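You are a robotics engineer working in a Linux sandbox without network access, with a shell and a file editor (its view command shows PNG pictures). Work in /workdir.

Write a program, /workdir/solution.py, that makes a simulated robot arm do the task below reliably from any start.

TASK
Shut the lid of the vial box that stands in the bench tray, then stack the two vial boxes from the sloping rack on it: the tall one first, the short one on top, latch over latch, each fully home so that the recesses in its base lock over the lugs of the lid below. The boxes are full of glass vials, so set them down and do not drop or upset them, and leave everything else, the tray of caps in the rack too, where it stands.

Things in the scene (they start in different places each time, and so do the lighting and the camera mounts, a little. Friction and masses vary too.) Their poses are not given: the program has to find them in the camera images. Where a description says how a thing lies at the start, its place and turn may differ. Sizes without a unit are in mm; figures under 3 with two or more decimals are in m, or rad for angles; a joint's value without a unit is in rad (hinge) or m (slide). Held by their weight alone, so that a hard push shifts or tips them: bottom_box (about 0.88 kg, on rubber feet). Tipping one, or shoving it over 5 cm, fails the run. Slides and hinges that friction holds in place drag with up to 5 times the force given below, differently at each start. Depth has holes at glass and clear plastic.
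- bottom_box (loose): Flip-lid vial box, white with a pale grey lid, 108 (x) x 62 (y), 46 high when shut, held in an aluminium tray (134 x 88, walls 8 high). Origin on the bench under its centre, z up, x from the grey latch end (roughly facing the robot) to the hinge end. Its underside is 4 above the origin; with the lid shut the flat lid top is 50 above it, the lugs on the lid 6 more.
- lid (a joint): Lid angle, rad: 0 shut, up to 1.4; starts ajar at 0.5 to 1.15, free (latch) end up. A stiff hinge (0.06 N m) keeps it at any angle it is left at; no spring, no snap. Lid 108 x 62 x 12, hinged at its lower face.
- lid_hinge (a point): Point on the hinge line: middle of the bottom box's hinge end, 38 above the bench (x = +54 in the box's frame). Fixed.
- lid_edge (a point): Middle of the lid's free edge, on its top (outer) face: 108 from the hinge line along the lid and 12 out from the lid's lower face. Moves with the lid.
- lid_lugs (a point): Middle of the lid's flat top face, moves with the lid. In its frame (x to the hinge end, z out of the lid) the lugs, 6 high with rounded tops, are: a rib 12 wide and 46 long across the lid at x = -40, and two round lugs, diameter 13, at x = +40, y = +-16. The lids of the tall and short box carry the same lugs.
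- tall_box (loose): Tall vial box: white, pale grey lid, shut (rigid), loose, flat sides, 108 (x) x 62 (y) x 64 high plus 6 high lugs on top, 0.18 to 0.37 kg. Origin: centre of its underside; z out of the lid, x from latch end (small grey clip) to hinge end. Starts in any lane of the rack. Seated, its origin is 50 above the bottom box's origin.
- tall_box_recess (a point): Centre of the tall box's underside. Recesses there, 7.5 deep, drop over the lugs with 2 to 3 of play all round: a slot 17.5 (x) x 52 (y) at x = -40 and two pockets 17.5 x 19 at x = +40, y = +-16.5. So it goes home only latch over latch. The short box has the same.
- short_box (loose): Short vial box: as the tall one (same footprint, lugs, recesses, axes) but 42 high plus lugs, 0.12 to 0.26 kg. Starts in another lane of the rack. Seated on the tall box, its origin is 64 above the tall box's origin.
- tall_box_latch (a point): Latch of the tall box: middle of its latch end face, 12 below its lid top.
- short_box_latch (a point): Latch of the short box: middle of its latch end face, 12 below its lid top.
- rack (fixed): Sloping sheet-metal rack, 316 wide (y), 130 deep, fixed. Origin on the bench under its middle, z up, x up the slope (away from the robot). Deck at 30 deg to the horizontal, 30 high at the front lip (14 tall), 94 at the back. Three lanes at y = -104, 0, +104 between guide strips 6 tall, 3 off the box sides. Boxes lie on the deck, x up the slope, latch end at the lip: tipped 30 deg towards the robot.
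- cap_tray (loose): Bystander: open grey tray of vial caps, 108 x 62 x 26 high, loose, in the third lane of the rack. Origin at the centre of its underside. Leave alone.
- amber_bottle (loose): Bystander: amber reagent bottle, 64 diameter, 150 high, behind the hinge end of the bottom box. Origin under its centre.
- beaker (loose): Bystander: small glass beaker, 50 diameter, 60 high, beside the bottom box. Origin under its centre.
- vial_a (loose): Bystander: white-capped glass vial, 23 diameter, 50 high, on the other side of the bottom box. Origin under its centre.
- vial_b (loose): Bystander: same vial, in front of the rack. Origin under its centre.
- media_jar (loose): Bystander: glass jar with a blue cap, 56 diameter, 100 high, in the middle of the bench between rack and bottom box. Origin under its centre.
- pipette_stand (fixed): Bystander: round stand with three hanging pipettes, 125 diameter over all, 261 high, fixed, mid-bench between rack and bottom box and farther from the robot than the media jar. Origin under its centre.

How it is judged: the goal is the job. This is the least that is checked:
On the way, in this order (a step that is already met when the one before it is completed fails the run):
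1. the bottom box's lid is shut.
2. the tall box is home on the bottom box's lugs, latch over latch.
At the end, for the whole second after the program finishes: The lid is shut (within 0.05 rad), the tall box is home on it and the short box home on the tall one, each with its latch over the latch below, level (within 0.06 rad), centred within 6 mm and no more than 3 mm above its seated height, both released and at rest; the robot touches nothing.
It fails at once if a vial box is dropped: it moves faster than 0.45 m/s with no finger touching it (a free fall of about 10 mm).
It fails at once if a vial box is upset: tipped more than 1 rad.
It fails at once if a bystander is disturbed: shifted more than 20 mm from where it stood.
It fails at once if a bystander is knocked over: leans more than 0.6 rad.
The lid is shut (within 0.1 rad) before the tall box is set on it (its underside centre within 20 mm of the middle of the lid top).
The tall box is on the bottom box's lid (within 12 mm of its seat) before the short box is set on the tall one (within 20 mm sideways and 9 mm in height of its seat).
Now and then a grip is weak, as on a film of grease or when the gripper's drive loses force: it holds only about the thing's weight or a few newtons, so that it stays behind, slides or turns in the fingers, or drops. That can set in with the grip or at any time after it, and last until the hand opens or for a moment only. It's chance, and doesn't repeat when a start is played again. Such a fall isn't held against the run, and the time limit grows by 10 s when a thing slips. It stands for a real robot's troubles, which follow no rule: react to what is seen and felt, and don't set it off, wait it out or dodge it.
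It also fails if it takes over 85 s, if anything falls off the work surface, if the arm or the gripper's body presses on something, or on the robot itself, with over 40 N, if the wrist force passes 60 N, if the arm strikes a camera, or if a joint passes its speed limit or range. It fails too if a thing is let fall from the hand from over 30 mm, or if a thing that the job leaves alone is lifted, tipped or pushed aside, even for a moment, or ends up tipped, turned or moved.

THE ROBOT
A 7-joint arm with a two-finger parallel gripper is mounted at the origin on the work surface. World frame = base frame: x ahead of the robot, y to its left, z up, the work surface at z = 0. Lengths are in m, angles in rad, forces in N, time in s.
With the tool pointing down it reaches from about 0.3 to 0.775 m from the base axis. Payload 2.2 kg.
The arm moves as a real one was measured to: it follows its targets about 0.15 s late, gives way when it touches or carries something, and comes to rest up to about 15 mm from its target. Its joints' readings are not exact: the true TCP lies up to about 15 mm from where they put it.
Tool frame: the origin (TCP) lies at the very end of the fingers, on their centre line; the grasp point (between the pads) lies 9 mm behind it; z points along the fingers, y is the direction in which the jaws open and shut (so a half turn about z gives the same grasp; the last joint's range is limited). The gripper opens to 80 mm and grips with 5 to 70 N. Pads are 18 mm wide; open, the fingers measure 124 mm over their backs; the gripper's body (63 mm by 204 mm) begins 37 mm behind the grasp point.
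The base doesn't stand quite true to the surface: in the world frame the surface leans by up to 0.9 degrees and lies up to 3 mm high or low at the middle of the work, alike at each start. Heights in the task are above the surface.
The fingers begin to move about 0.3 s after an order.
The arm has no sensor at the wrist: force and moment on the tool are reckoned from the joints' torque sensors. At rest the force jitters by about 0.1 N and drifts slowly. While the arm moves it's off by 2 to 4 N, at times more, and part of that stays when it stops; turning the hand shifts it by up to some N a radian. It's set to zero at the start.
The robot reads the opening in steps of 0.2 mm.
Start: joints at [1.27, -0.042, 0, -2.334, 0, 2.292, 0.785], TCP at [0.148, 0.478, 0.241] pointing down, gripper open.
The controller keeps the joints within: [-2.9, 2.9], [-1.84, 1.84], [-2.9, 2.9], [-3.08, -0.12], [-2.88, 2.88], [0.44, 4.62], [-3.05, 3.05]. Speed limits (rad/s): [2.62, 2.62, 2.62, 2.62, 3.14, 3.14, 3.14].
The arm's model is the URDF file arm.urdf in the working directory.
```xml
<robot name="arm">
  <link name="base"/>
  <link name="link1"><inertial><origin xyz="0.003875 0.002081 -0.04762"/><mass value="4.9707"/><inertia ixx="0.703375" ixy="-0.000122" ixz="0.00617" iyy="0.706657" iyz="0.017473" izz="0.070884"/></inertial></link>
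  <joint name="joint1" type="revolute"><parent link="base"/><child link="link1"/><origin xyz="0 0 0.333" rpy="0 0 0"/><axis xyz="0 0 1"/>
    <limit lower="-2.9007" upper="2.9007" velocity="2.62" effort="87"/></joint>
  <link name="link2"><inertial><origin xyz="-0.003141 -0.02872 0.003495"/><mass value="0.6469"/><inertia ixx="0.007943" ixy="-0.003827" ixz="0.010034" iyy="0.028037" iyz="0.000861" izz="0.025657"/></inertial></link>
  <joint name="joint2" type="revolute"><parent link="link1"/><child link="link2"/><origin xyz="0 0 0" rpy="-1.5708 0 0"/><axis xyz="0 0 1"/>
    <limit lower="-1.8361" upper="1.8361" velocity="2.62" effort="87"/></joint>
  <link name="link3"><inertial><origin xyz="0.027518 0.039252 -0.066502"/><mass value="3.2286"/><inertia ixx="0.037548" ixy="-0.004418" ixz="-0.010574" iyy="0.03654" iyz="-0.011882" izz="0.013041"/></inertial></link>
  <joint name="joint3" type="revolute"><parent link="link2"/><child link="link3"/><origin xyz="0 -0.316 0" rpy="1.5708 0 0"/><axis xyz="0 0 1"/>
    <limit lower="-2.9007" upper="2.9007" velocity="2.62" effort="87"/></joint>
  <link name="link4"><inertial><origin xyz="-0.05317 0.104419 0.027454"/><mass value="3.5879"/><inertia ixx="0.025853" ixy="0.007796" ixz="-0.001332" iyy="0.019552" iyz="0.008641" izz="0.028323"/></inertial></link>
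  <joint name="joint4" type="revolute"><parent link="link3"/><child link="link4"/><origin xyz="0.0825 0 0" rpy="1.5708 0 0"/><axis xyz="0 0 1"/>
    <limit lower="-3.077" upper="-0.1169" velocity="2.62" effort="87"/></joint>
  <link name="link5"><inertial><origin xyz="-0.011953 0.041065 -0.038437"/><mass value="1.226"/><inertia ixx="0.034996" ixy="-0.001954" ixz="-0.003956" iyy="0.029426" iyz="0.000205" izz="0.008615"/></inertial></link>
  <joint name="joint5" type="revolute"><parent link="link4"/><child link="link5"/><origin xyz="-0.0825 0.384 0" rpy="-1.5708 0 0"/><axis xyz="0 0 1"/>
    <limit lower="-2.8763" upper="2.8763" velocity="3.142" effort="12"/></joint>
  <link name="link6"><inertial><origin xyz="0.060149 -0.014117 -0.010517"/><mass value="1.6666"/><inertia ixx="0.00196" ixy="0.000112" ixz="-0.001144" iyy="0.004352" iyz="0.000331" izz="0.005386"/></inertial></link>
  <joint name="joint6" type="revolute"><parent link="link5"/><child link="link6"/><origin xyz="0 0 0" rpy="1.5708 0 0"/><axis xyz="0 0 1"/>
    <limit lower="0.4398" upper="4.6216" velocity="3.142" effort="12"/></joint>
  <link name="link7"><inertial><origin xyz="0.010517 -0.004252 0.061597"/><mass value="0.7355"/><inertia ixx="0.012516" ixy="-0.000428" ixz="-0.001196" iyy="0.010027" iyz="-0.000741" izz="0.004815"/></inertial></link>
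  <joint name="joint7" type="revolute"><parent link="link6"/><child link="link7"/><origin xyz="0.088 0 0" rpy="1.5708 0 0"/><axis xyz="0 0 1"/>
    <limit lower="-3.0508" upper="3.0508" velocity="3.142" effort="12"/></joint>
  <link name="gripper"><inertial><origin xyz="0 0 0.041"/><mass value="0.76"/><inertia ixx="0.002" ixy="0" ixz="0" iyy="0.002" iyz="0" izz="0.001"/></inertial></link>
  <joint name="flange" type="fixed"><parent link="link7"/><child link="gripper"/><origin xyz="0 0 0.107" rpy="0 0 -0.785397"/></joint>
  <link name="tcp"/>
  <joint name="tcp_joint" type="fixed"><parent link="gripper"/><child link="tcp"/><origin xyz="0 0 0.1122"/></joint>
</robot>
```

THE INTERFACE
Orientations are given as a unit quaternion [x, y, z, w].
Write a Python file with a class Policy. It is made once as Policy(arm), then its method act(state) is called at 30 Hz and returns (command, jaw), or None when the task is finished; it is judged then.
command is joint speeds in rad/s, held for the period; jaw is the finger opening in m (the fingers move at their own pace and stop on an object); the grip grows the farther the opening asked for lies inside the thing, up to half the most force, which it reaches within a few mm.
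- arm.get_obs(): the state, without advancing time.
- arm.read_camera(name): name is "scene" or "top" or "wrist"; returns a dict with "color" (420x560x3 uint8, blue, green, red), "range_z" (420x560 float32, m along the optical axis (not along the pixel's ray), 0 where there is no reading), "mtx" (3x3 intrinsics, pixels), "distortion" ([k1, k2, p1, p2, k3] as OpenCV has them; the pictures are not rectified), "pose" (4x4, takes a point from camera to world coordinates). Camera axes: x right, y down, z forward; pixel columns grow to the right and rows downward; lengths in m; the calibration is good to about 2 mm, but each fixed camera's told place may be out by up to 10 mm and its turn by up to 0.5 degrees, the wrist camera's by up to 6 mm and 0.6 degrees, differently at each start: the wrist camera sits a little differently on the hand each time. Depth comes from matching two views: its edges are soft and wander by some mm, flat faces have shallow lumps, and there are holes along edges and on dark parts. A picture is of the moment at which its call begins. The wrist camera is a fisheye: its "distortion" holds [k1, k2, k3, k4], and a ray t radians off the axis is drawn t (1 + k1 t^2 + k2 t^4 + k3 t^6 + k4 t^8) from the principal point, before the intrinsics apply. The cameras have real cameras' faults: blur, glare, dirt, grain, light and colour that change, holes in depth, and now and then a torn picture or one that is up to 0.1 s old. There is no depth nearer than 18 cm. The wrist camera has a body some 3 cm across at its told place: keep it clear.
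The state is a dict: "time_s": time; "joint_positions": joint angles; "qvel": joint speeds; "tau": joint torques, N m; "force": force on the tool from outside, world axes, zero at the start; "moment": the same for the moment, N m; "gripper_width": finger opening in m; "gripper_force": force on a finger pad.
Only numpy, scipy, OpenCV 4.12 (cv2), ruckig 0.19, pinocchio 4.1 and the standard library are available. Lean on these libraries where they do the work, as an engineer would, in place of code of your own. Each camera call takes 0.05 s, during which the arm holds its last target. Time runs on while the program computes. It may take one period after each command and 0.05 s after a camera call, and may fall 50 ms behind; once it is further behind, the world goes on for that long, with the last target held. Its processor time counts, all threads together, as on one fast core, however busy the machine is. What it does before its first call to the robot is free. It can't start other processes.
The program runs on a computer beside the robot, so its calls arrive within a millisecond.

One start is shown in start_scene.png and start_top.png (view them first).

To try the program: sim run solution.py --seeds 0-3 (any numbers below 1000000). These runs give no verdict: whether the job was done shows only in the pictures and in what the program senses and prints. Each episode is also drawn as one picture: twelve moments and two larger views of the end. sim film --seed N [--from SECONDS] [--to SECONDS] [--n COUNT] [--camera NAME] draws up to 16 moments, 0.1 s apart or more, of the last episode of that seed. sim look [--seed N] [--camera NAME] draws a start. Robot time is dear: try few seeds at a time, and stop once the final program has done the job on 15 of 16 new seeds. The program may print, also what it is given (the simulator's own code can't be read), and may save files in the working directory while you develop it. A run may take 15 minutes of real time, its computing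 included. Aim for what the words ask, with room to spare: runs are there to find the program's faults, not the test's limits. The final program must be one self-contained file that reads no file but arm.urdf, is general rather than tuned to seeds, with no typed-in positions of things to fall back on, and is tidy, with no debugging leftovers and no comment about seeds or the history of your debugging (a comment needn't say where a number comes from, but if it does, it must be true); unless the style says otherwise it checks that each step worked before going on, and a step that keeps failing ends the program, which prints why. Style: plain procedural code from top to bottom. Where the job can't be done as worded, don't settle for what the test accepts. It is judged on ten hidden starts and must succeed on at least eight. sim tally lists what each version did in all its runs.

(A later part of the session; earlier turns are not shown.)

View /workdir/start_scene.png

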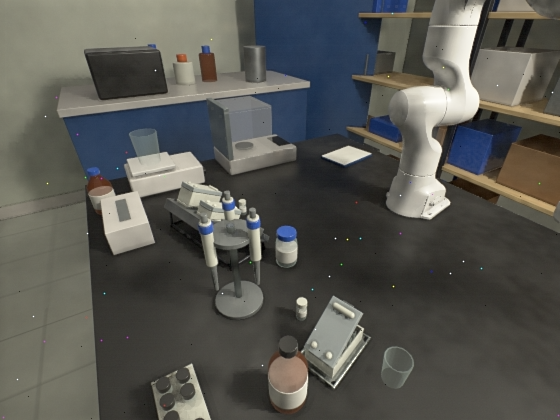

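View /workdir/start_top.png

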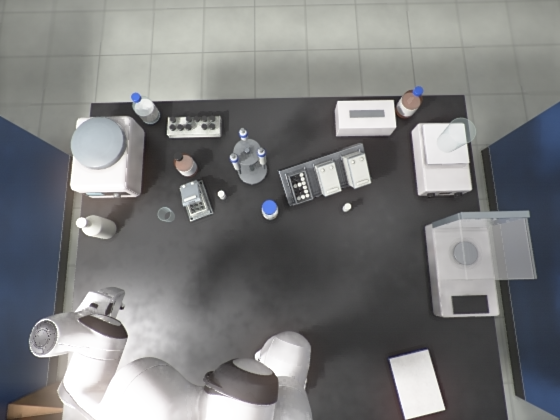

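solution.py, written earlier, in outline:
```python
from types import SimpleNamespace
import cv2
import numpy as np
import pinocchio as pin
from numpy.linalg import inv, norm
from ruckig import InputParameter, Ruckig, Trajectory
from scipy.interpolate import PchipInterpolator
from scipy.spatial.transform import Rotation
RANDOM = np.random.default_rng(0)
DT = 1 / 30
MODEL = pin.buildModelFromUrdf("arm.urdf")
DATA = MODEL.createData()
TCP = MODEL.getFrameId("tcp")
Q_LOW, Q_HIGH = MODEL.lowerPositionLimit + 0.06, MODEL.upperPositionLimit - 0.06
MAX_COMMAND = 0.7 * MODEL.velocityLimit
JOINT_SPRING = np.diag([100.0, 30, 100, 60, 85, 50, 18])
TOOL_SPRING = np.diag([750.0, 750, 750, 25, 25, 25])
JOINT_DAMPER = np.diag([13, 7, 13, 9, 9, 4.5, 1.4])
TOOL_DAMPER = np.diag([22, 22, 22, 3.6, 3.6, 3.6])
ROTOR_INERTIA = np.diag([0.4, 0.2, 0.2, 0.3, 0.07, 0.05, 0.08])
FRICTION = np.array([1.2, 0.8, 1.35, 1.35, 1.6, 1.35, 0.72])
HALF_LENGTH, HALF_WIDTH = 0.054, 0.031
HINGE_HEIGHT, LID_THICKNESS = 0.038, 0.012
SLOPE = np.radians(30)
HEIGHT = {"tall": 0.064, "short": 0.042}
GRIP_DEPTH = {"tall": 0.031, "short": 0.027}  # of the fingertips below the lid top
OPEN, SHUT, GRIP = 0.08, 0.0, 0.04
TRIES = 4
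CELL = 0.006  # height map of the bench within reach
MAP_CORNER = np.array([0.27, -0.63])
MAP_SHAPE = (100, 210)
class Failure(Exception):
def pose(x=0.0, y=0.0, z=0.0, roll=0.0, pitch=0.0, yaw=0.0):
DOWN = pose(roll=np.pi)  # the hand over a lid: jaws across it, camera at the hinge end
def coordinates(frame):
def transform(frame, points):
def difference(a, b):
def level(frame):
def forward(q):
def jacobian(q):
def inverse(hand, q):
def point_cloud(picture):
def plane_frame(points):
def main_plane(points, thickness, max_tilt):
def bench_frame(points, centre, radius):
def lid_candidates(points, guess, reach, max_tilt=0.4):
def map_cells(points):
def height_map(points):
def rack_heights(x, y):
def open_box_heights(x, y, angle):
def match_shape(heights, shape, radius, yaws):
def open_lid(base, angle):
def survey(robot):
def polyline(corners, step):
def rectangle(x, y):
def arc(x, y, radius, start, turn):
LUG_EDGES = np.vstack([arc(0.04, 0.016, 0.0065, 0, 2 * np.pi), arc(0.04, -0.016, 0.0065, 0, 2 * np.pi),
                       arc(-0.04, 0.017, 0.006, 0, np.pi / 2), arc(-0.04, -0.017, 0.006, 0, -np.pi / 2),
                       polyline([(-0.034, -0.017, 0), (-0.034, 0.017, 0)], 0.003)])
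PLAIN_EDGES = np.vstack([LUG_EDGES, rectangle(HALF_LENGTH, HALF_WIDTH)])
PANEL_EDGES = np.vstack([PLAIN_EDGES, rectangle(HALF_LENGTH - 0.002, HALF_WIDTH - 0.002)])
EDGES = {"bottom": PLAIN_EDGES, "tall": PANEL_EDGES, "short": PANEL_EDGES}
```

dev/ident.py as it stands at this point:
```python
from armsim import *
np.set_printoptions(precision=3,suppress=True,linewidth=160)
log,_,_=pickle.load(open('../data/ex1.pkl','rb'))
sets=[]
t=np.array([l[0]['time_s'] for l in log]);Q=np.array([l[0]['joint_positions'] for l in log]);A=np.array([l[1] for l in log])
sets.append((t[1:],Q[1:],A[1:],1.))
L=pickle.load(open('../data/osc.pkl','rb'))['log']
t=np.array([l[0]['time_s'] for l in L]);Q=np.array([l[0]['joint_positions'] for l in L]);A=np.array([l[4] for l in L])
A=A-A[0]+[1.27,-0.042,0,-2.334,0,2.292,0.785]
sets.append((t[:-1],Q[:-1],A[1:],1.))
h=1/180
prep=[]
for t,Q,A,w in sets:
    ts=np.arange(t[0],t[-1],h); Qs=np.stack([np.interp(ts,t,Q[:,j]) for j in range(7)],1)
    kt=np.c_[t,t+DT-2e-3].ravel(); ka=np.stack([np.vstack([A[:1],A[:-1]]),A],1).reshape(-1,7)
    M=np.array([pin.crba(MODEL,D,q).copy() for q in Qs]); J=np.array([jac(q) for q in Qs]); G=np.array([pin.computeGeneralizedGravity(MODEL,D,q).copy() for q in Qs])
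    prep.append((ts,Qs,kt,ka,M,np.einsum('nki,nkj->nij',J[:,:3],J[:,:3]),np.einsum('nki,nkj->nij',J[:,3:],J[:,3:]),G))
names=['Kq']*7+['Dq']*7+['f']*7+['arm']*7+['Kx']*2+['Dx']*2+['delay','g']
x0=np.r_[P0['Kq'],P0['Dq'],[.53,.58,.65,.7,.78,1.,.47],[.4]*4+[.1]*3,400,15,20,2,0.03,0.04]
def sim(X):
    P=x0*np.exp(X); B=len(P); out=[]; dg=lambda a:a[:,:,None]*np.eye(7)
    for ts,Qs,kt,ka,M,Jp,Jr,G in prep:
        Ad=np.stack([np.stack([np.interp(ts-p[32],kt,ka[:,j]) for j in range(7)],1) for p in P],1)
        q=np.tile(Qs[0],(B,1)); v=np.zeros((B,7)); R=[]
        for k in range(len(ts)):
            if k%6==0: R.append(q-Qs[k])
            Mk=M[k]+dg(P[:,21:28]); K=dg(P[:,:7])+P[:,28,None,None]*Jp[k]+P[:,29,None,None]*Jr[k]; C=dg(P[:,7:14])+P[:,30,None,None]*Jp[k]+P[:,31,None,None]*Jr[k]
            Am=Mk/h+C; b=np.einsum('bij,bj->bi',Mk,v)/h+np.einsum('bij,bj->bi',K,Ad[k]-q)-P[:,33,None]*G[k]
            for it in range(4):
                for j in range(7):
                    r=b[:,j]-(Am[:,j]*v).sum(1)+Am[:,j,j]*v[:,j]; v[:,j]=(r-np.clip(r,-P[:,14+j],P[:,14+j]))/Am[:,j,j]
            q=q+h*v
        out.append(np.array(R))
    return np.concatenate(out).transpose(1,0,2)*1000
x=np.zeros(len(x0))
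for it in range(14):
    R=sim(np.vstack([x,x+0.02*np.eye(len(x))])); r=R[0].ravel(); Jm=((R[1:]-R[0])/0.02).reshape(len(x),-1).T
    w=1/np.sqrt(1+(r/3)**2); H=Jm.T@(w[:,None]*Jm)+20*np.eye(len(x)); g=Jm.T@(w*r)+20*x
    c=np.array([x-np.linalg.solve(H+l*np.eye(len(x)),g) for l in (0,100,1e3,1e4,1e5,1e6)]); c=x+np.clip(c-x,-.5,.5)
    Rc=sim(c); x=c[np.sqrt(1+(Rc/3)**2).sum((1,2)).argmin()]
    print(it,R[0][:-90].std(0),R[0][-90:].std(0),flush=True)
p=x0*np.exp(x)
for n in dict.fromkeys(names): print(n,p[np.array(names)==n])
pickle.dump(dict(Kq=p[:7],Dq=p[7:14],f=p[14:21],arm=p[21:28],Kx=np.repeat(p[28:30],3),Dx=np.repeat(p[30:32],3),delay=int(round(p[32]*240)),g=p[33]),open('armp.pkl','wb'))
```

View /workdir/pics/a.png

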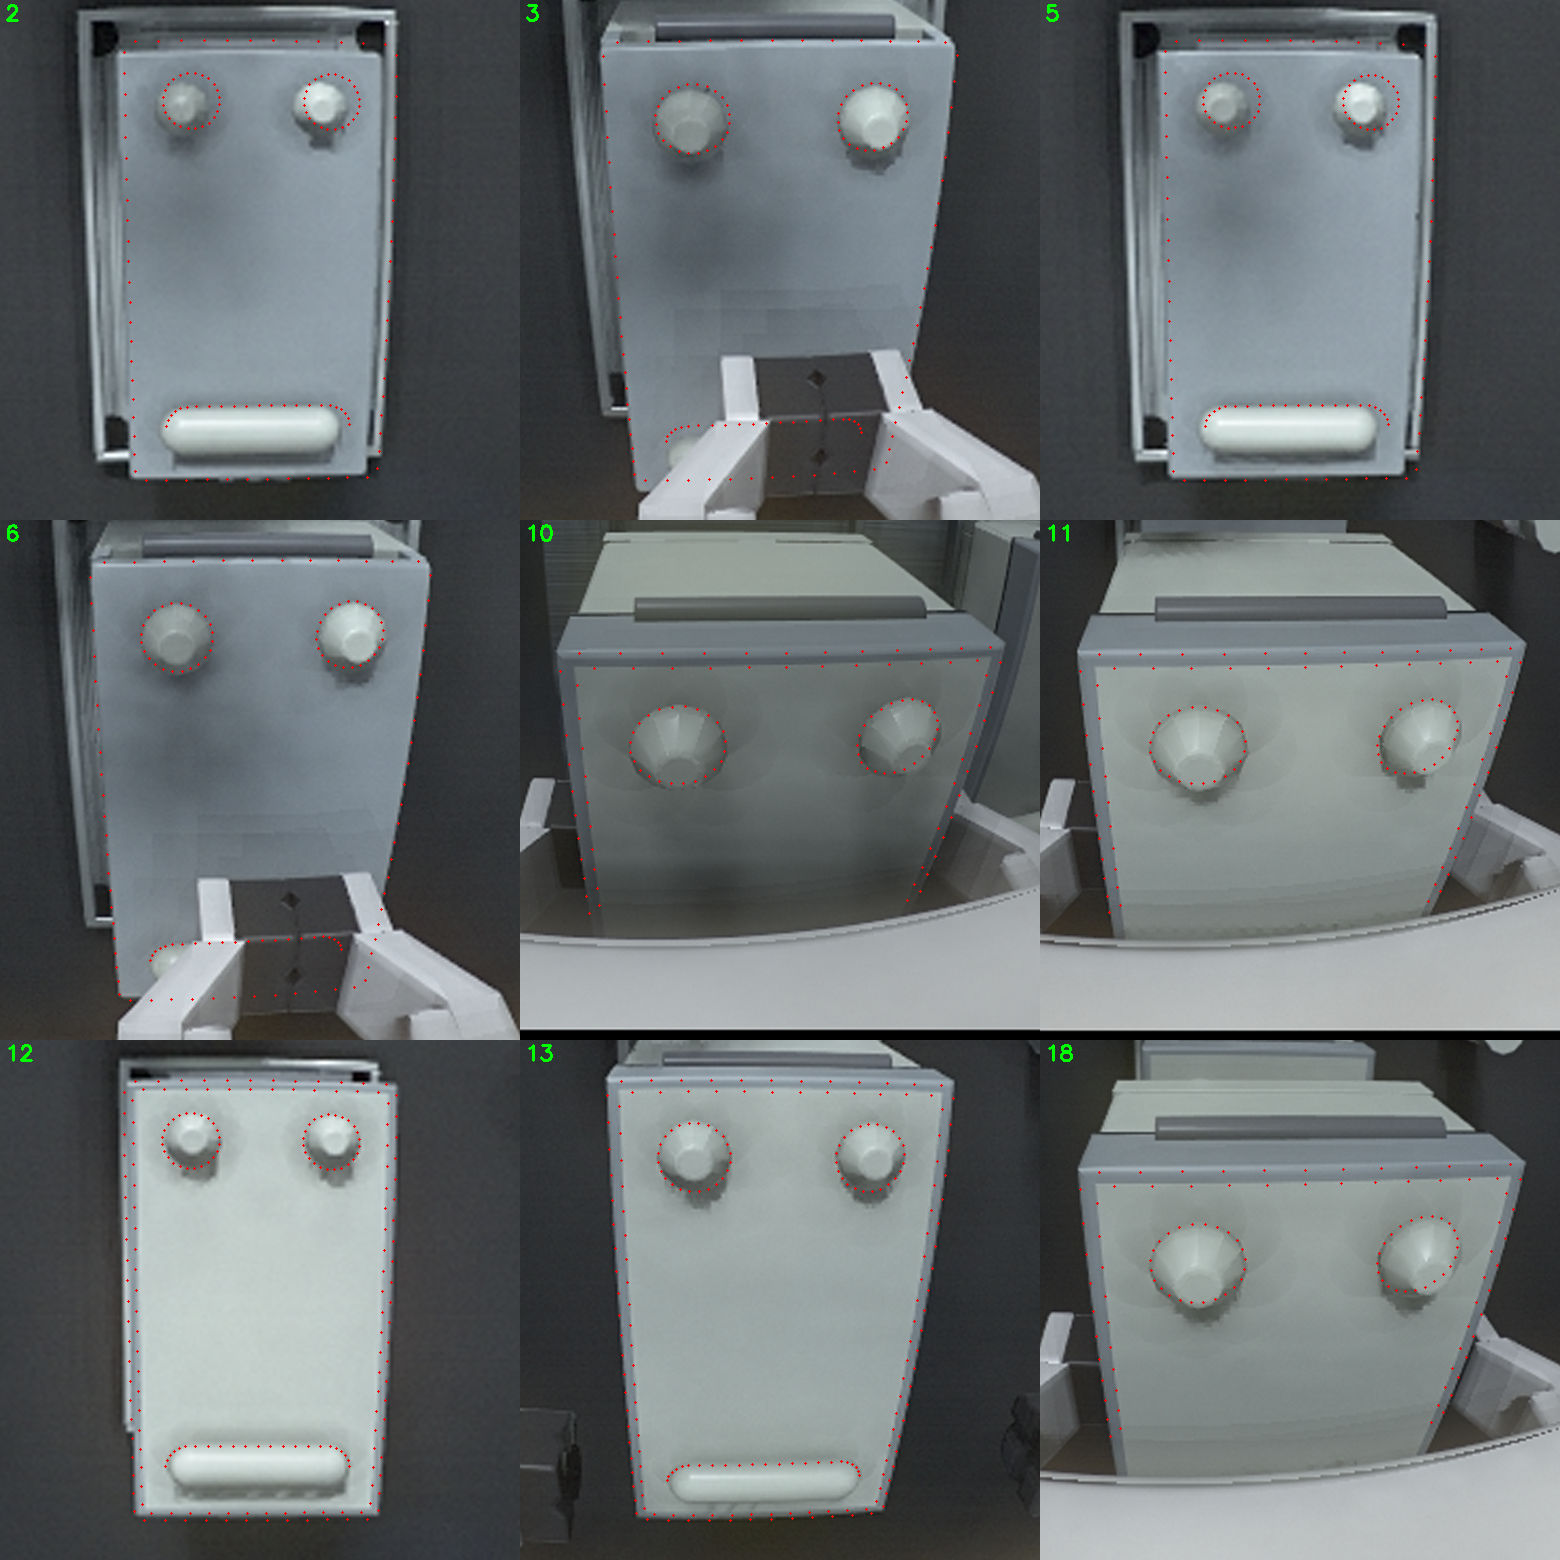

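```bash
cd /workdir; cat > dev/t2.py <<'E'
import sys,pickle,time; sys.path.insert(0,'/workdir')
from solution import *
np.set_printoptions(precision=2,suppress=True,linewidth=200)
def ik(hand,q,W,n=60):
    for _ in range(n):
        jac=jacobian(q); solver=jac.T@inv(jac@jac.T+1e-5*np.eye(6)); pull=-0.5*W*q
        step=solver@difference(hand,forward(q))+pull-solver@jac@pull
        q=np.clip(q+step*min(1,.2/(np.abs(step).max()+1e-9)),Q_LOW,Q_HIGH)
    return q
L={}
for s in range(12):
    d=pickle.load(open(f'data/s{s}.pkl','rb'))
    r=SimpleNamespace(arm=SimpleNamespace(read_camera=lambda n:d[n],get_obs=lambda:d['st'])); L[s]=survey(r)
pickle.dump(L,open('data/layouts.pkl','wb'))
for s in range(12):
  for n in ('tall','short'):
    lid=L[s][n]; q=np.array([np.arctan2(lid[1,3],lid[0,3]),0,0,-2.3,0,2.3,.8]); o=[]
    for h in (lid@pose(0,0,.22,pitch=.25)@pose(-.03,0,-.085)@DOWN,lid@pose(z=.028)@DOWN,lid@pose(z=-.03)@DOWN):
        q=ik(h,q,np.array([0,0,1,0,1,0,0])); o+=[q,'%.3f %.0f'%(np.linalg.svd(jacobian(q))[1][-1],1000*norm(difference(h,forward(q))))]
    print(s,n[0],'%.2f %.2f'%(norm(lid[:2,3]),coordinates(lid)[5]-np.arctan2(lid[1,3],lid[0,3])),*o)
E
OMP_NUM_THREADS=1 python3 dev/t2.py
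```

```text
0 t 0.68 -0.99 [ 0.82  0.3  -0.13 -1.99 -0.31  2.36  2.2 ] 0.189 0 [ 1.01  0.58 -0.48 -1.92 -0.46  2.63  2.3 ] 0.166 0 [ 1.01  0.74 -0.53 -1.86 -0.33  2.73  2.22] 0.164 0
0 s 0.60 -0.88 [ 0.65  0.1  -0.06 -2.34 -0.41  2.52  2.2 ] 0.215 0 [ 1.26  0.53 -0.81 -2.26 -0.33  2.9   2.17] 0.147 0 [ 1.15  0.7  -0.73 -2.18 -0.14  2.99  2.03] 0.173 0
1 t 0.48 0.33 [-0.2  -0.5  -0.14 -2.95  0.13  2.7   0.21] 0.148 0 [ 1.6  -0.31 -1.79 -2.79  0.41  3.38 -0.06] 0.055 0 [ 1.76 -1.78 -1.47 -2.35  0.92  4.56 -1.72] 0.201 292
1 s 0.53 0.51 [-0.36 -0.22 -0.16 -2.75  0.34  2.73 -0.17] 0.147 0 [-0.53  0.23  0.23 -2.43  1.5   2.97 -1.13] 0.084 0 [-0.43  0.42  0.15 -2.27  1.72  2.98 -1.34] 0.085 0
2 t 0.52 -0.93 [ 0.7  -0.13  0.08 -2.55 -0.41  2.48  2.3 ] 0.211 0 [ 0.79  0.17 -0.21 -2.44 -1.06  2.68  2.74] 0.160 0 [ 1.59  0.61 -0.95 -2.46 -0.03  3.05  2.02] 0.142 0
2 s 0.61 -1.02 [ 0.93  0.18 -0.1  -2.22 -0.38  2.44  2.32] 0.207 0 [ 1.26  0.49 -0.59 -2.15 -0.55  2.73  2.44] 0.162 0 [ 1.32  0.7  -0.68 -2.1  -0.26  2.86  2.25] 0.172 0
3 t 0.50 0.08 [-0.34 -0.45 -0.04 -2.94  0.04  2.75  0.64] 0.161 0 [-0.57  0.14  0.15 -2.76 -0.22  3.42  0.85] 0.064 0 [-0.47  0.36  0.09 -2.64 -0.09  3.52  0.75] 0.133 0
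3 s 0.56 0.46 [-0.73 -0.13 -0.1  -2.66  0.35  2.74 -0.1 ] 0.158 0 [-1.62  0.44  0.79 -2.51 -0.12  3.25  0.23] 0.105 0 [-1.35  0.58  0.55 -2.39 -0.14  3.32  0.25] 0.151 0
4 t 0.48 -0.34 [ 0.4  -0.46  0.14 -2.92 -0.15  2.71  1.39] 0.152 0 [ 0.28  0.09 -0.   -2.55 -1.73  3.03  2.7 ] 0.064 0 [ 0.06  0.3   0.22 -2.4  -1.98  2.96  2.93] 0.091 0
4 s 0.47 -0.12 [ 0.18 -0.48  0.07 -3.02 -0.05  2.81  1.01] 0.141 4 [ 0.44  0.17 -0.15 -2.82  0.26  3.51  0.76] 0.084 0 [ 0.35  0.4  -0.11 -2.69  0.13  3.61  0.86] 0.147 0
5 t 0.55 0.34 [-0.67 -0.23 -0.11 -2.71  0.22  2.73  0.15] 0.171 0 [-1.55  0.34  0.77 -2.56 -0.16  3.27  0.42] 0.079 0 [-1.23  0.49  0.48 -2.44 -0.15  3.35  0.43] 0.131 0
5 s 0.53 -0.04 [-0.31 -0.27  0.02 -2.84 -0.03  2.84  0.87] 0.179 0 [-0.19  0.26 -0.08 -2.64  0.06  3.42  0.8 ] 0.101 0 [-0.23  0.47 -0.05 -2.5   0.04  3.49  0.82] 0.154 0
6 t 0.61 -0.73 [ 0.43  0.03 -0.02 -2.38 -0.39  2.54  2.01] 0.220 0 [ 1.12  0.49 -0.83 -2.29 -0.28  2.96  1.96] 0.135 0 [ 0.97  0.65 -0.71 -2.2  -0.11  3.05  1.83] 0.166 0
6 s 0.69 -0.83 [ 0.65  0.3  -0.14 -2.05 -0.31  2.48  2.04] 0.193 0 [ 0.9   0.64 -0.55 -1.94 -0.34  2.79  2.09] 0.163 0 [ 0.85  0.8  -0.53 -1.84 -0.23  2.86  2.01] 0.165 0
7 t 0.49 -0.04 [-0.06 -0.47  0.02 -2.95 -0.02  2.75  0.85] 0.159 0 [ 0.05  0.13 -0.07 -2.78  0.11  3.43  0.75] 0.072 0 [-0.    0.35 -0.04 -2.65  0.04  3.53  0.8 ] 0.137 0
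7 s 0.54 0.36 [-0.42 -0.22 -0.14 -2.77  0.26  2.78  0.09] 0.146 0 [-0.49  0.26  0.13 -2.39  1.64  3.04 -1.09] 0.068 0 [-0.29  0.45 -0.06 -2.23  1.86  2.99 -1.27] 0.086 0
8 t 0.55 -0.24 [ 0.2  -0.25  0.09 -2.74 -0.16  2.75  1.23] 0.175 0 [ 0.89  0.29 -0.59 -2.58  0.19  3.31  0.98] 0.072 0 [ 0.61  0.46 -0.33 -2.45  0.14  3.39  1.  ] 0.131 0
8 s 0.59 -0.40 [ 0.44 -0.05  0.04 -2.57 -0.33  2.74  1.58] 0.173 0 [ 1.12  0.46 -0.67 -2.41  0.06  3.23  1.32] 0.121 0 [ 0.92  0.62 -0.48 -2.28  0.08  3.29  1.3 ] 0.164 0
9 t 0.60 0.26 [-0.3  -0.1  -0.05 -2.58  0.21  2.73  0.28] 0.189 0 [-0.84  0.37  0.52 -2.41 -0.03  3.23  0.44] 0.106 0 [-0.66  0.54  0.35 -2.29 -0.06  3.29  0.47] 0.152 0
9 s 0.65 0.41 [-0.57  0.08  0.05 -2.4   0.3   2.71  0.02] 0.199 0 [-1.02  0.53  0.56 -2.23  0.06  3.14  0.16] 0.148 0 [-0.89  0.69  0.44 -2.1   0.01  3.19  0.2 ] 0.178 0
10 t 0.51 -0.68 [ 0.39 -0.28  0.17 -2.73 -0.33  2.6   1.95] 0.169 0 [ 0.48  0.12 -0.15 -2.52 -1.31  2.83  2.69] 0.111 0 [ 0.65  0.33 -0.38 -2.39 -1.46  2.95  2.86] 0.091 0
10 s 0.59 -0.80 [ 0.69  0.03 -0.02 -2.43 -0.43  2.57  2.14] 0.220 0 [ 1.46  0.54 -0.91 -2.35 -0.17  2.99  1.98] 0.139 0 [ 1.28  0.69 -0.75 -2.26 -0.06  3.08  1.9 ] 0.171 0
11 t 0.57 -1.16 [ 0.73  0.08 -0.04 -2.28 -0.39  2.36  2.49] 0.215 0 [ 0.85  0.31 -0.33 -2.25 -0.78  2.55  2.73] 0.190 0 [ 1.21  0.56 -0.73 -2.24 -0.43  2.78  2.5 ] 0.161 0
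11 s 0.48 -1.05 [ 0.52 -0.16  0.1  -2.63 -0.42  2.49  2.48] 0.195 0 [ 0.57  0.14 -0.16 -2.53 -1.11  2.63  2.93] 0.159 0 [ 1.48  0.62 -0.99 -2.57 -0.05  3.06  2.2 ] 0.136 0
```

```bash
cd /workdir; cat > dev/t3.py <<'E'
import sys,pickle,time; sys.path.insert(0,'/workdir')
from solution import *
np.set_printoptions(precision=2,suppress=True,linewidth=200)
def ik(hand,w):
    b=np.arctan2(hand[1,3],hand[0,3]); yaw=coordinates(hand@DOWN)[5]
    rest=np.array([b,0.4,0,-2.4,0,2.9,np.clip(.785+b-yaw,-2.5,2.5)]); q=rest.copy()
    W=np.diag(np.array([0,0,1,0,w,0,0])+1e-3)
    for i in range(80):
        J=jacobian(q); H=1e5*J.T@J+W+0.5*np.eye(7)
        step=np.linalg.solve(H,1e5*J.T@difference(hand,forward(q))-W@(q-rest))
        q=np.clip(q+step*min(1,.25/(np.abs(step).max()+1e-9)),Q_LOW,Q_HIGH)
        if np.abs(step).max()<1e-4: break
    return q,i
for w in (1,3,10):
  print('w',w)
  for r in (0.43,0.46,0.49,0.52,0.56,0.7):
    row=[]
    for psi in (-1.2,-.9,-.6,-.3,-.1,.1,.3,.5,.8):
        worst=0
        for z in (.112,.093):
            lid=pose(r,0,z,pitch=-SLOPE,yaw=psi)
            hs=[lid@pose(z=zz)@DOWN for zz in (.015,-.007,-.03)]; R=[ik(h,w) for h in hs]; Q=np.array([a for a,_ in R])
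            e=max(norm(difference(h,forward(q))) for h,q in zip(hs,Q))
            mid=norm(difference(hs[1],forward((Q[0]+Q[2])/2))[3:])
            if np.abs(Q[0]-Q[2]).max()>worst: worst=np.abs(Q[0]-Q[2]).max(); t='%.2f/%3.0f/q3%5.2f/q7%4.1f%s'%(worst,mid*1000,Q[0][2],Q[0][6],'!' if e>1e-3 else ' ')
        row.append(t)
    print(r,*row)
E
OMP_NUM_THREADS=1 python3 dev/t3.py
```

```text
w 1
0.43 1.28/272/q3-0.04/q7 3.0! 1.52/318/q3-0.01/q7 2.9  0.53/ 12/q3-1.30/q7 1.3  0.36/  9/q3-0.24/q7 0.6  0.20/  3/q3-0.07/q7 0.7  0.20/  3/q3 0.07/q7 0.8  0.36/  9/q3 0.24/q7 1.0  0.63/ 17/q3 1.17/q7 0.5  0.40/  9/q3 1.38/q7-0.1 
0.46 1.09/210/q3-0.11/q7 3.0! 1.40/268/q3-0.08/q7 2.9  0.42/ 10/q3-1.21/q7 1.4  0.32/ 12/q3-0.44/q7 0.7  0.18/  3/q3-0.11/q7 0.7  0.18/  3/q3 0.11/q7 0.8  0.32/ 12/q3 0.44/q7 0.9  0.48/ 13/q3 1.11/q7 0.4  0.34/  8/q3 1.30/q7-0.1 
0.49 0.88/149/q3-0.18/q7 2.9  1.27/215/q3-0.16/q7 2.8  0.35/  8/q3-1.13/q7 1.5  0.30/ 12/q3-0.62/q7 0.8  0.17/  4/q3-0.16/q7 0.8  0.17/  4/q3 0.16/q7 0.8  0.30/ 12/q3 0.62/q7 0.7  0.38/ 10/q3 1.04/q7 0.3  0.29/  6/q3 1.22/q7-0.2 
0.52 0.67/ 87/q3-0.35/q7 2.9  0.23/  5/q3-1.15/q7 2.0  0.28/  7/q3-1.04/q7 1.5  0.27/  9/q3-0.65/q7 1.0  0.16/  4/q3-0.20/q7 0.8  0.16/  4/q3 0.20/q7 0.8  0.27/  9/q3 0.65/q7 0.6  0.30/  8/q3 0.96/q7 0.2  0.25/  5/q3 1.13/q7-0.3 
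0.56 0.39/ 32/q3-0.46/q7 2.7  0.15/  3/q3-0.95/q7 2.1  0.22/  5/q3-0.93/q7 1.6  0.20/  6/q3-0.60/q7 1.1  0.15/  3/q3-0.21/q7 0.9  0.15/  3/q3 0.21/q7 0.7  0.20/  6/q3 0.60/q7 0.5  0.22/  6/q3 0.86/q7 0.1  0.18/  4/q3 1.00/q7-0.4 
0.7 0.10/  1/q3-0.42/q7 2.4  0.12/  1/q3-0.49/q7 2.2  0.12/  1/q3-0.52/q7 1.7  0.13/  2/q3-0.34/q7 1.3  0.13/  1/q3-0.12/q7 0.9  0.13/  1/q3 0.12/q7 0.6  0.13/  2/q3 0.34/q7 0.3  0.12/  1/q3 0.48/q7-0.0  0.12/  0/q3 0.52/q7-0.5 
w 3
0.43 0.29/  6/q3-1.43/q7 2.3  0.36/  8/q3-1.44/q7 1.9  0.47/ 12/q3-1.39/q7 1.6  0.53/ 23/q3-0.96/q7 0.9  0.20/  5/q3-0.18/q7 0.8  0.20/  5/q3 0.18/q7 0.8  0.53/ 23/q3 0.96/q7 0.6  0.53/ 14/q3 1.35/q7 0.2  0.39/  9/q3 1.43/q7-0.3 
0.46 0.26/  5/q3-1.33/q7 2.3  0.32/  7/q3-1.34/q7 1.9  0.40/ 10/q3-1.27/q7 1.6  0.45/ 17/q3-0.92/q7 1.0  0.18/  6/q3-0.25/q7 0.8  0.18/  6/q3 0.25/q7 0.8  0.45/ 17/q3 0.92/q7 0.5  0.43/ 12/q3 1.21/q7 0.2  0.34/  8/q3 1.33/q7-0.3 
0.49 0.22/  4/q3-1.23/q7 2.3  0.27/  6/q3-1.24/q7 2.0  0.33/  8/q3-1.16/q7 1.6  0.35/ 12/q3-0.82/q7 1.1  0.17/  6/q3-0.28/q7 0.8  0.17/  6/q3 0.28/q7 0.7  0.35/ 12/q3 0.82/q7 0.5  0.35/ 10/q3 1.09/q7 0.1  0.29/  6/q3 1.23/q7-0.3 
0.52 0.19/  3/q3-1.13/q7 2.3  0.24/  5/q3-1.15/q7 2.0  0.28/  7/q3-1.06/q7 1.6  0.27/  9/q3-0.74/q7 1.1  0.16/  5/q3-0.27/q7 0.9  0.16/  5/q3 0.27/q7 0.7  0.27/  9/q3 0.74/q7 0.4  0.29/  8/q3 0.99/q7 0.1  0.25/  5/q3 1.13/q7-0.3 
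0.56 0.14/  2/q3-0.99/q7 2.3  0.19/  4/q3-1.02/q7 2.0  0.22/  5/q3-0.93/q7 1.6  0.20/  6/q3-0.63/q7 1.2  0.15/  3/q3-0.24/q7 0.9  0.15/  3/q3 0.24/q7 0.7  0.20/  6/q3 0.63/q7 0.4  0.22/  6/q3 0.86/q7 0.1  0.20/  4/q3 1.01/q7-0.3 
0.7 0.09/  1/q3-0.62/q7 2.3  0.10/  1/q3-0.64/q7 2.0  0.11/  2/q3-0.57/q7 1.6  0.13/  2/q3-0.35/q7 1.2  0.13/  1/q3-0.13/q7 0.9  0.13/  1/q3 0.13/q7 0.6  0.13/  2/q3 0.35/q7 0.3  0.12/  2/q3 0.51/q7 0.1  0.11/  2/q3 0.63/q7-0.3 
w 10
0.43 0.29/  6/q3-1.44/q7 2.3  0.36/  8/q3-1.46/q7 2.0  0.45/ 12/q3-1.42/q7 1.6  0.61/ 21/q3-1.23/q7 1.2  0.25/ 13/q3-0.44/q7 0.8  0.25/ 13/q3 0.44/q7 0.7  0.61/ 21/q3 1.23/q7 0.4  0.50/ 14/q3 1.39/q7 0.1  0.39/  9/q3 1.45/q7-0.3 
0.46 0.26/  5/q3-1.33/q7 2.3  0.31/  7/q3-1.35/q7 2.0  0.39/ 10/q3-1.29/q7 1.6  0.46/ 16/q3-1.04/q7 1.2  0.23/ 11/q3-0.43/q7 0.9  0.23/ 11/q3 0.43/q7 0.7  0.46/ 16/q3 1.04/q7 0.4  0.42/ 12/q3 1.24/q7 0.1  0.34/  8/q3 1.34/q7-0.3 
0.49 0.22/  4/q3-1.24/q7 2.3  0.27/  6/q3-1.25/q7 2.0  0.33/  8/q3-1.17/q7 1.6  0.35/ 12/q3-0.89/q7 1.2  0.18/  7/q3-0.37/q7 0.9  0.18/  7/q3 0.37/q7 0.7  0.35/ 12/q3 0.89/q7 0.4  0.34/ 10/q3 1.11/q7 0.1  0.29/  7/q3 1.23/q7-0.3 
0.52 0.19/  3/q3-1.14/q7 2.3  0.24/  5/q3-1.15/q7 2.0  0.28/  7/q3-1.06/q7 1.6  0.27/  9/q3-0.77/q7 1.2  0.16/  5/q3-0.31/q7 0.9  0.16/  5/q3 0.31/q7 0.7  0.27/  9/q3 0.77/q7 0.4  0.28/  8/q3 1.00/q7 0.1  0.25/  6/q3 1.13/q7-0.3 
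0.56 0.16/  3/q3-1.03/q7 2.3  0.19/  4/q3-1.03/q7 2.0  0.22/  5/q3-0.93/q7 1.6  0.19/  6/q3-0.64/q7 1.2  0.15/  3/q3-0.25/q7 0.9  0.15/  3/q3 0.25/q7 0.6  0.19/  6/q3 0.64/q7 0.4  0.22/  6/q3 0.86/q7 0.1  0.20/  4/q3 1.01/q7-0.3 
0.7 0.08/  1/q3-0.69/q7 2.2  0.10/  2/q3-0.70/q7 1.9  0.11/  2/q3-0.58/q7 1.6  0.13/  2/q3-0.35/q7 1.2  0.13/  1/q3-0.13/q7 0.9  0.13/  1/q3 0.13/q7 0.6  0.13/  2/q3 0.35/q7 0.4  0.12/  2/q3 0.52/q7 0.1  0.10/  2/q3 0.68/q7-0.3
```

```bash
cd /workdir/dev; cp ../data/r1.pkl ../data/run1.pkl; python3 - <<'E'
s=open('ident.py').read()
s=s.replace("h=1/180","""L=pickle.load(open('../data/run1.pkl','rb'))['log']
t=np.array([l[0]['time_s'] for l in L]);Q=np.array([l[0]['joint_positions'] for l in L]);A=np.array([l[4] for l in L])
A=A-A[0]+[1.27,-0.042,0,-2.334,0,2.292,0.785]
sets=sets[::-1]
for a,b in ((0,4.5),(8.2,11.5),(13.8,18.2),(19.8,21.5),(32.1,38)):
    k=np.nonzero((t>a)&(t<b))[0]; sets.append((t[k],Q[k],A[k+1],1.))
h=1/180""")
s=s.replace("+['delay','g']","+['delay','g']+['off']*7+['fl']*2+['tau']").replace("x0=np.r_[P0['Kq'],P0['Dq'],[.53,.58,.65,.7,.78,1.,.47],[.4]*4+[.1]*3,400,15,20,2,0.03,0.04]",
"x0=np.r_[100,50,100,60,85,50,18,13,9,13,9,9,4.5,1.4,1.5,1,1.7,1.4,2,1.7,.9,.4,.3,.2,.3,.07,.05,.08,750,25,22,3.6,0.05,0.05,[3]*7,.01,.01,0.02]")
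s=s.replace("-P[:,33,None]*G[k]","-P[:,33,None]*G[k]-(P[:,34:41]-3)")
s=s.replace("R=[]\n","R=[]; af=Ad[0].copy()\n").replace("            Mk=M[k]","            af+=(Ad[k]-af)*(h/(h+P[:,43,None])); Fr=P[:,14:21].copy(); Fr[:,1]+=P[:,41]*abs(G[k,1]); Fr[:,3]+=P[:,42]*abs(G[k,3])\n            Mk=M[k]").replace("K,Ad[k]-q","K,af-q").replace("-P[:,14+j],P[:,14+j]","-Fr[:,j],Fr[:,j]")
s=s.replace("(r/3)","(r/1.5)").replace("(Rc/3)","(Rc/1.5)").replace("R[0][:-90].std(0),R[0][-90:].std(0)","R[0][:80].std(0),R[0][80:800].std(0),R[0][900:].std(0)").replace("range(14)","range(16)")
s=s.replace("g=p[33])","g=p[33],off=p[34:41]-3,fl=p[41:43],tau=p[43])").replace("armp.pkl","armp2.pkl")
open('ident2.py','w').write(s)
E
OMP_NUM_THREADS=1 python3 ident2.py | tail -14
```

```text
13 [5.81  2.409 1.434 1.713 2.015 1.428 4.178] [2.593 1.895 1.498 2.483 2.192 1.899 2.857] [2.028 3.051 1.735 2.375 1.338 2.503 1.561]
14 [5.81  2.408 1.434 1.714 2.013 1.428 4.18 ] [2.593 1.895 1.498 2.483 2.193 1.9   2.858] [2.029 3.051 1.734 2.375 1.338 2.503 1.561]
15 [5.81  2.408 1.434 1.714 2.012 1.429 4.181] [2.593 1.895 1.498 2.484 2.193 1.9   2.859] [2.029 3.051 1.733 2.375 1.338 2.503 1.561]
Kq [53.169 47.498 71.36  51.72  85.205 40.772 20.722]
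Dq [ 6.79  10.223  7.478  7.469  8.565  3.449  1.948]
f [1.03  0.841 1.015 1.153 1.866 1.563 0.849]
arm [0.223 0.434 0.11  0.299 0.125 0.057 0.085]
Kx [684.737  23.176]
Dx [24.567  3.333]
delay [0.05]
g [0.041]
off [2.753 2.152 2.89  2.843 3.466 2.844 3.148]
fl [0.015 0.006]
tau [0.017]
```

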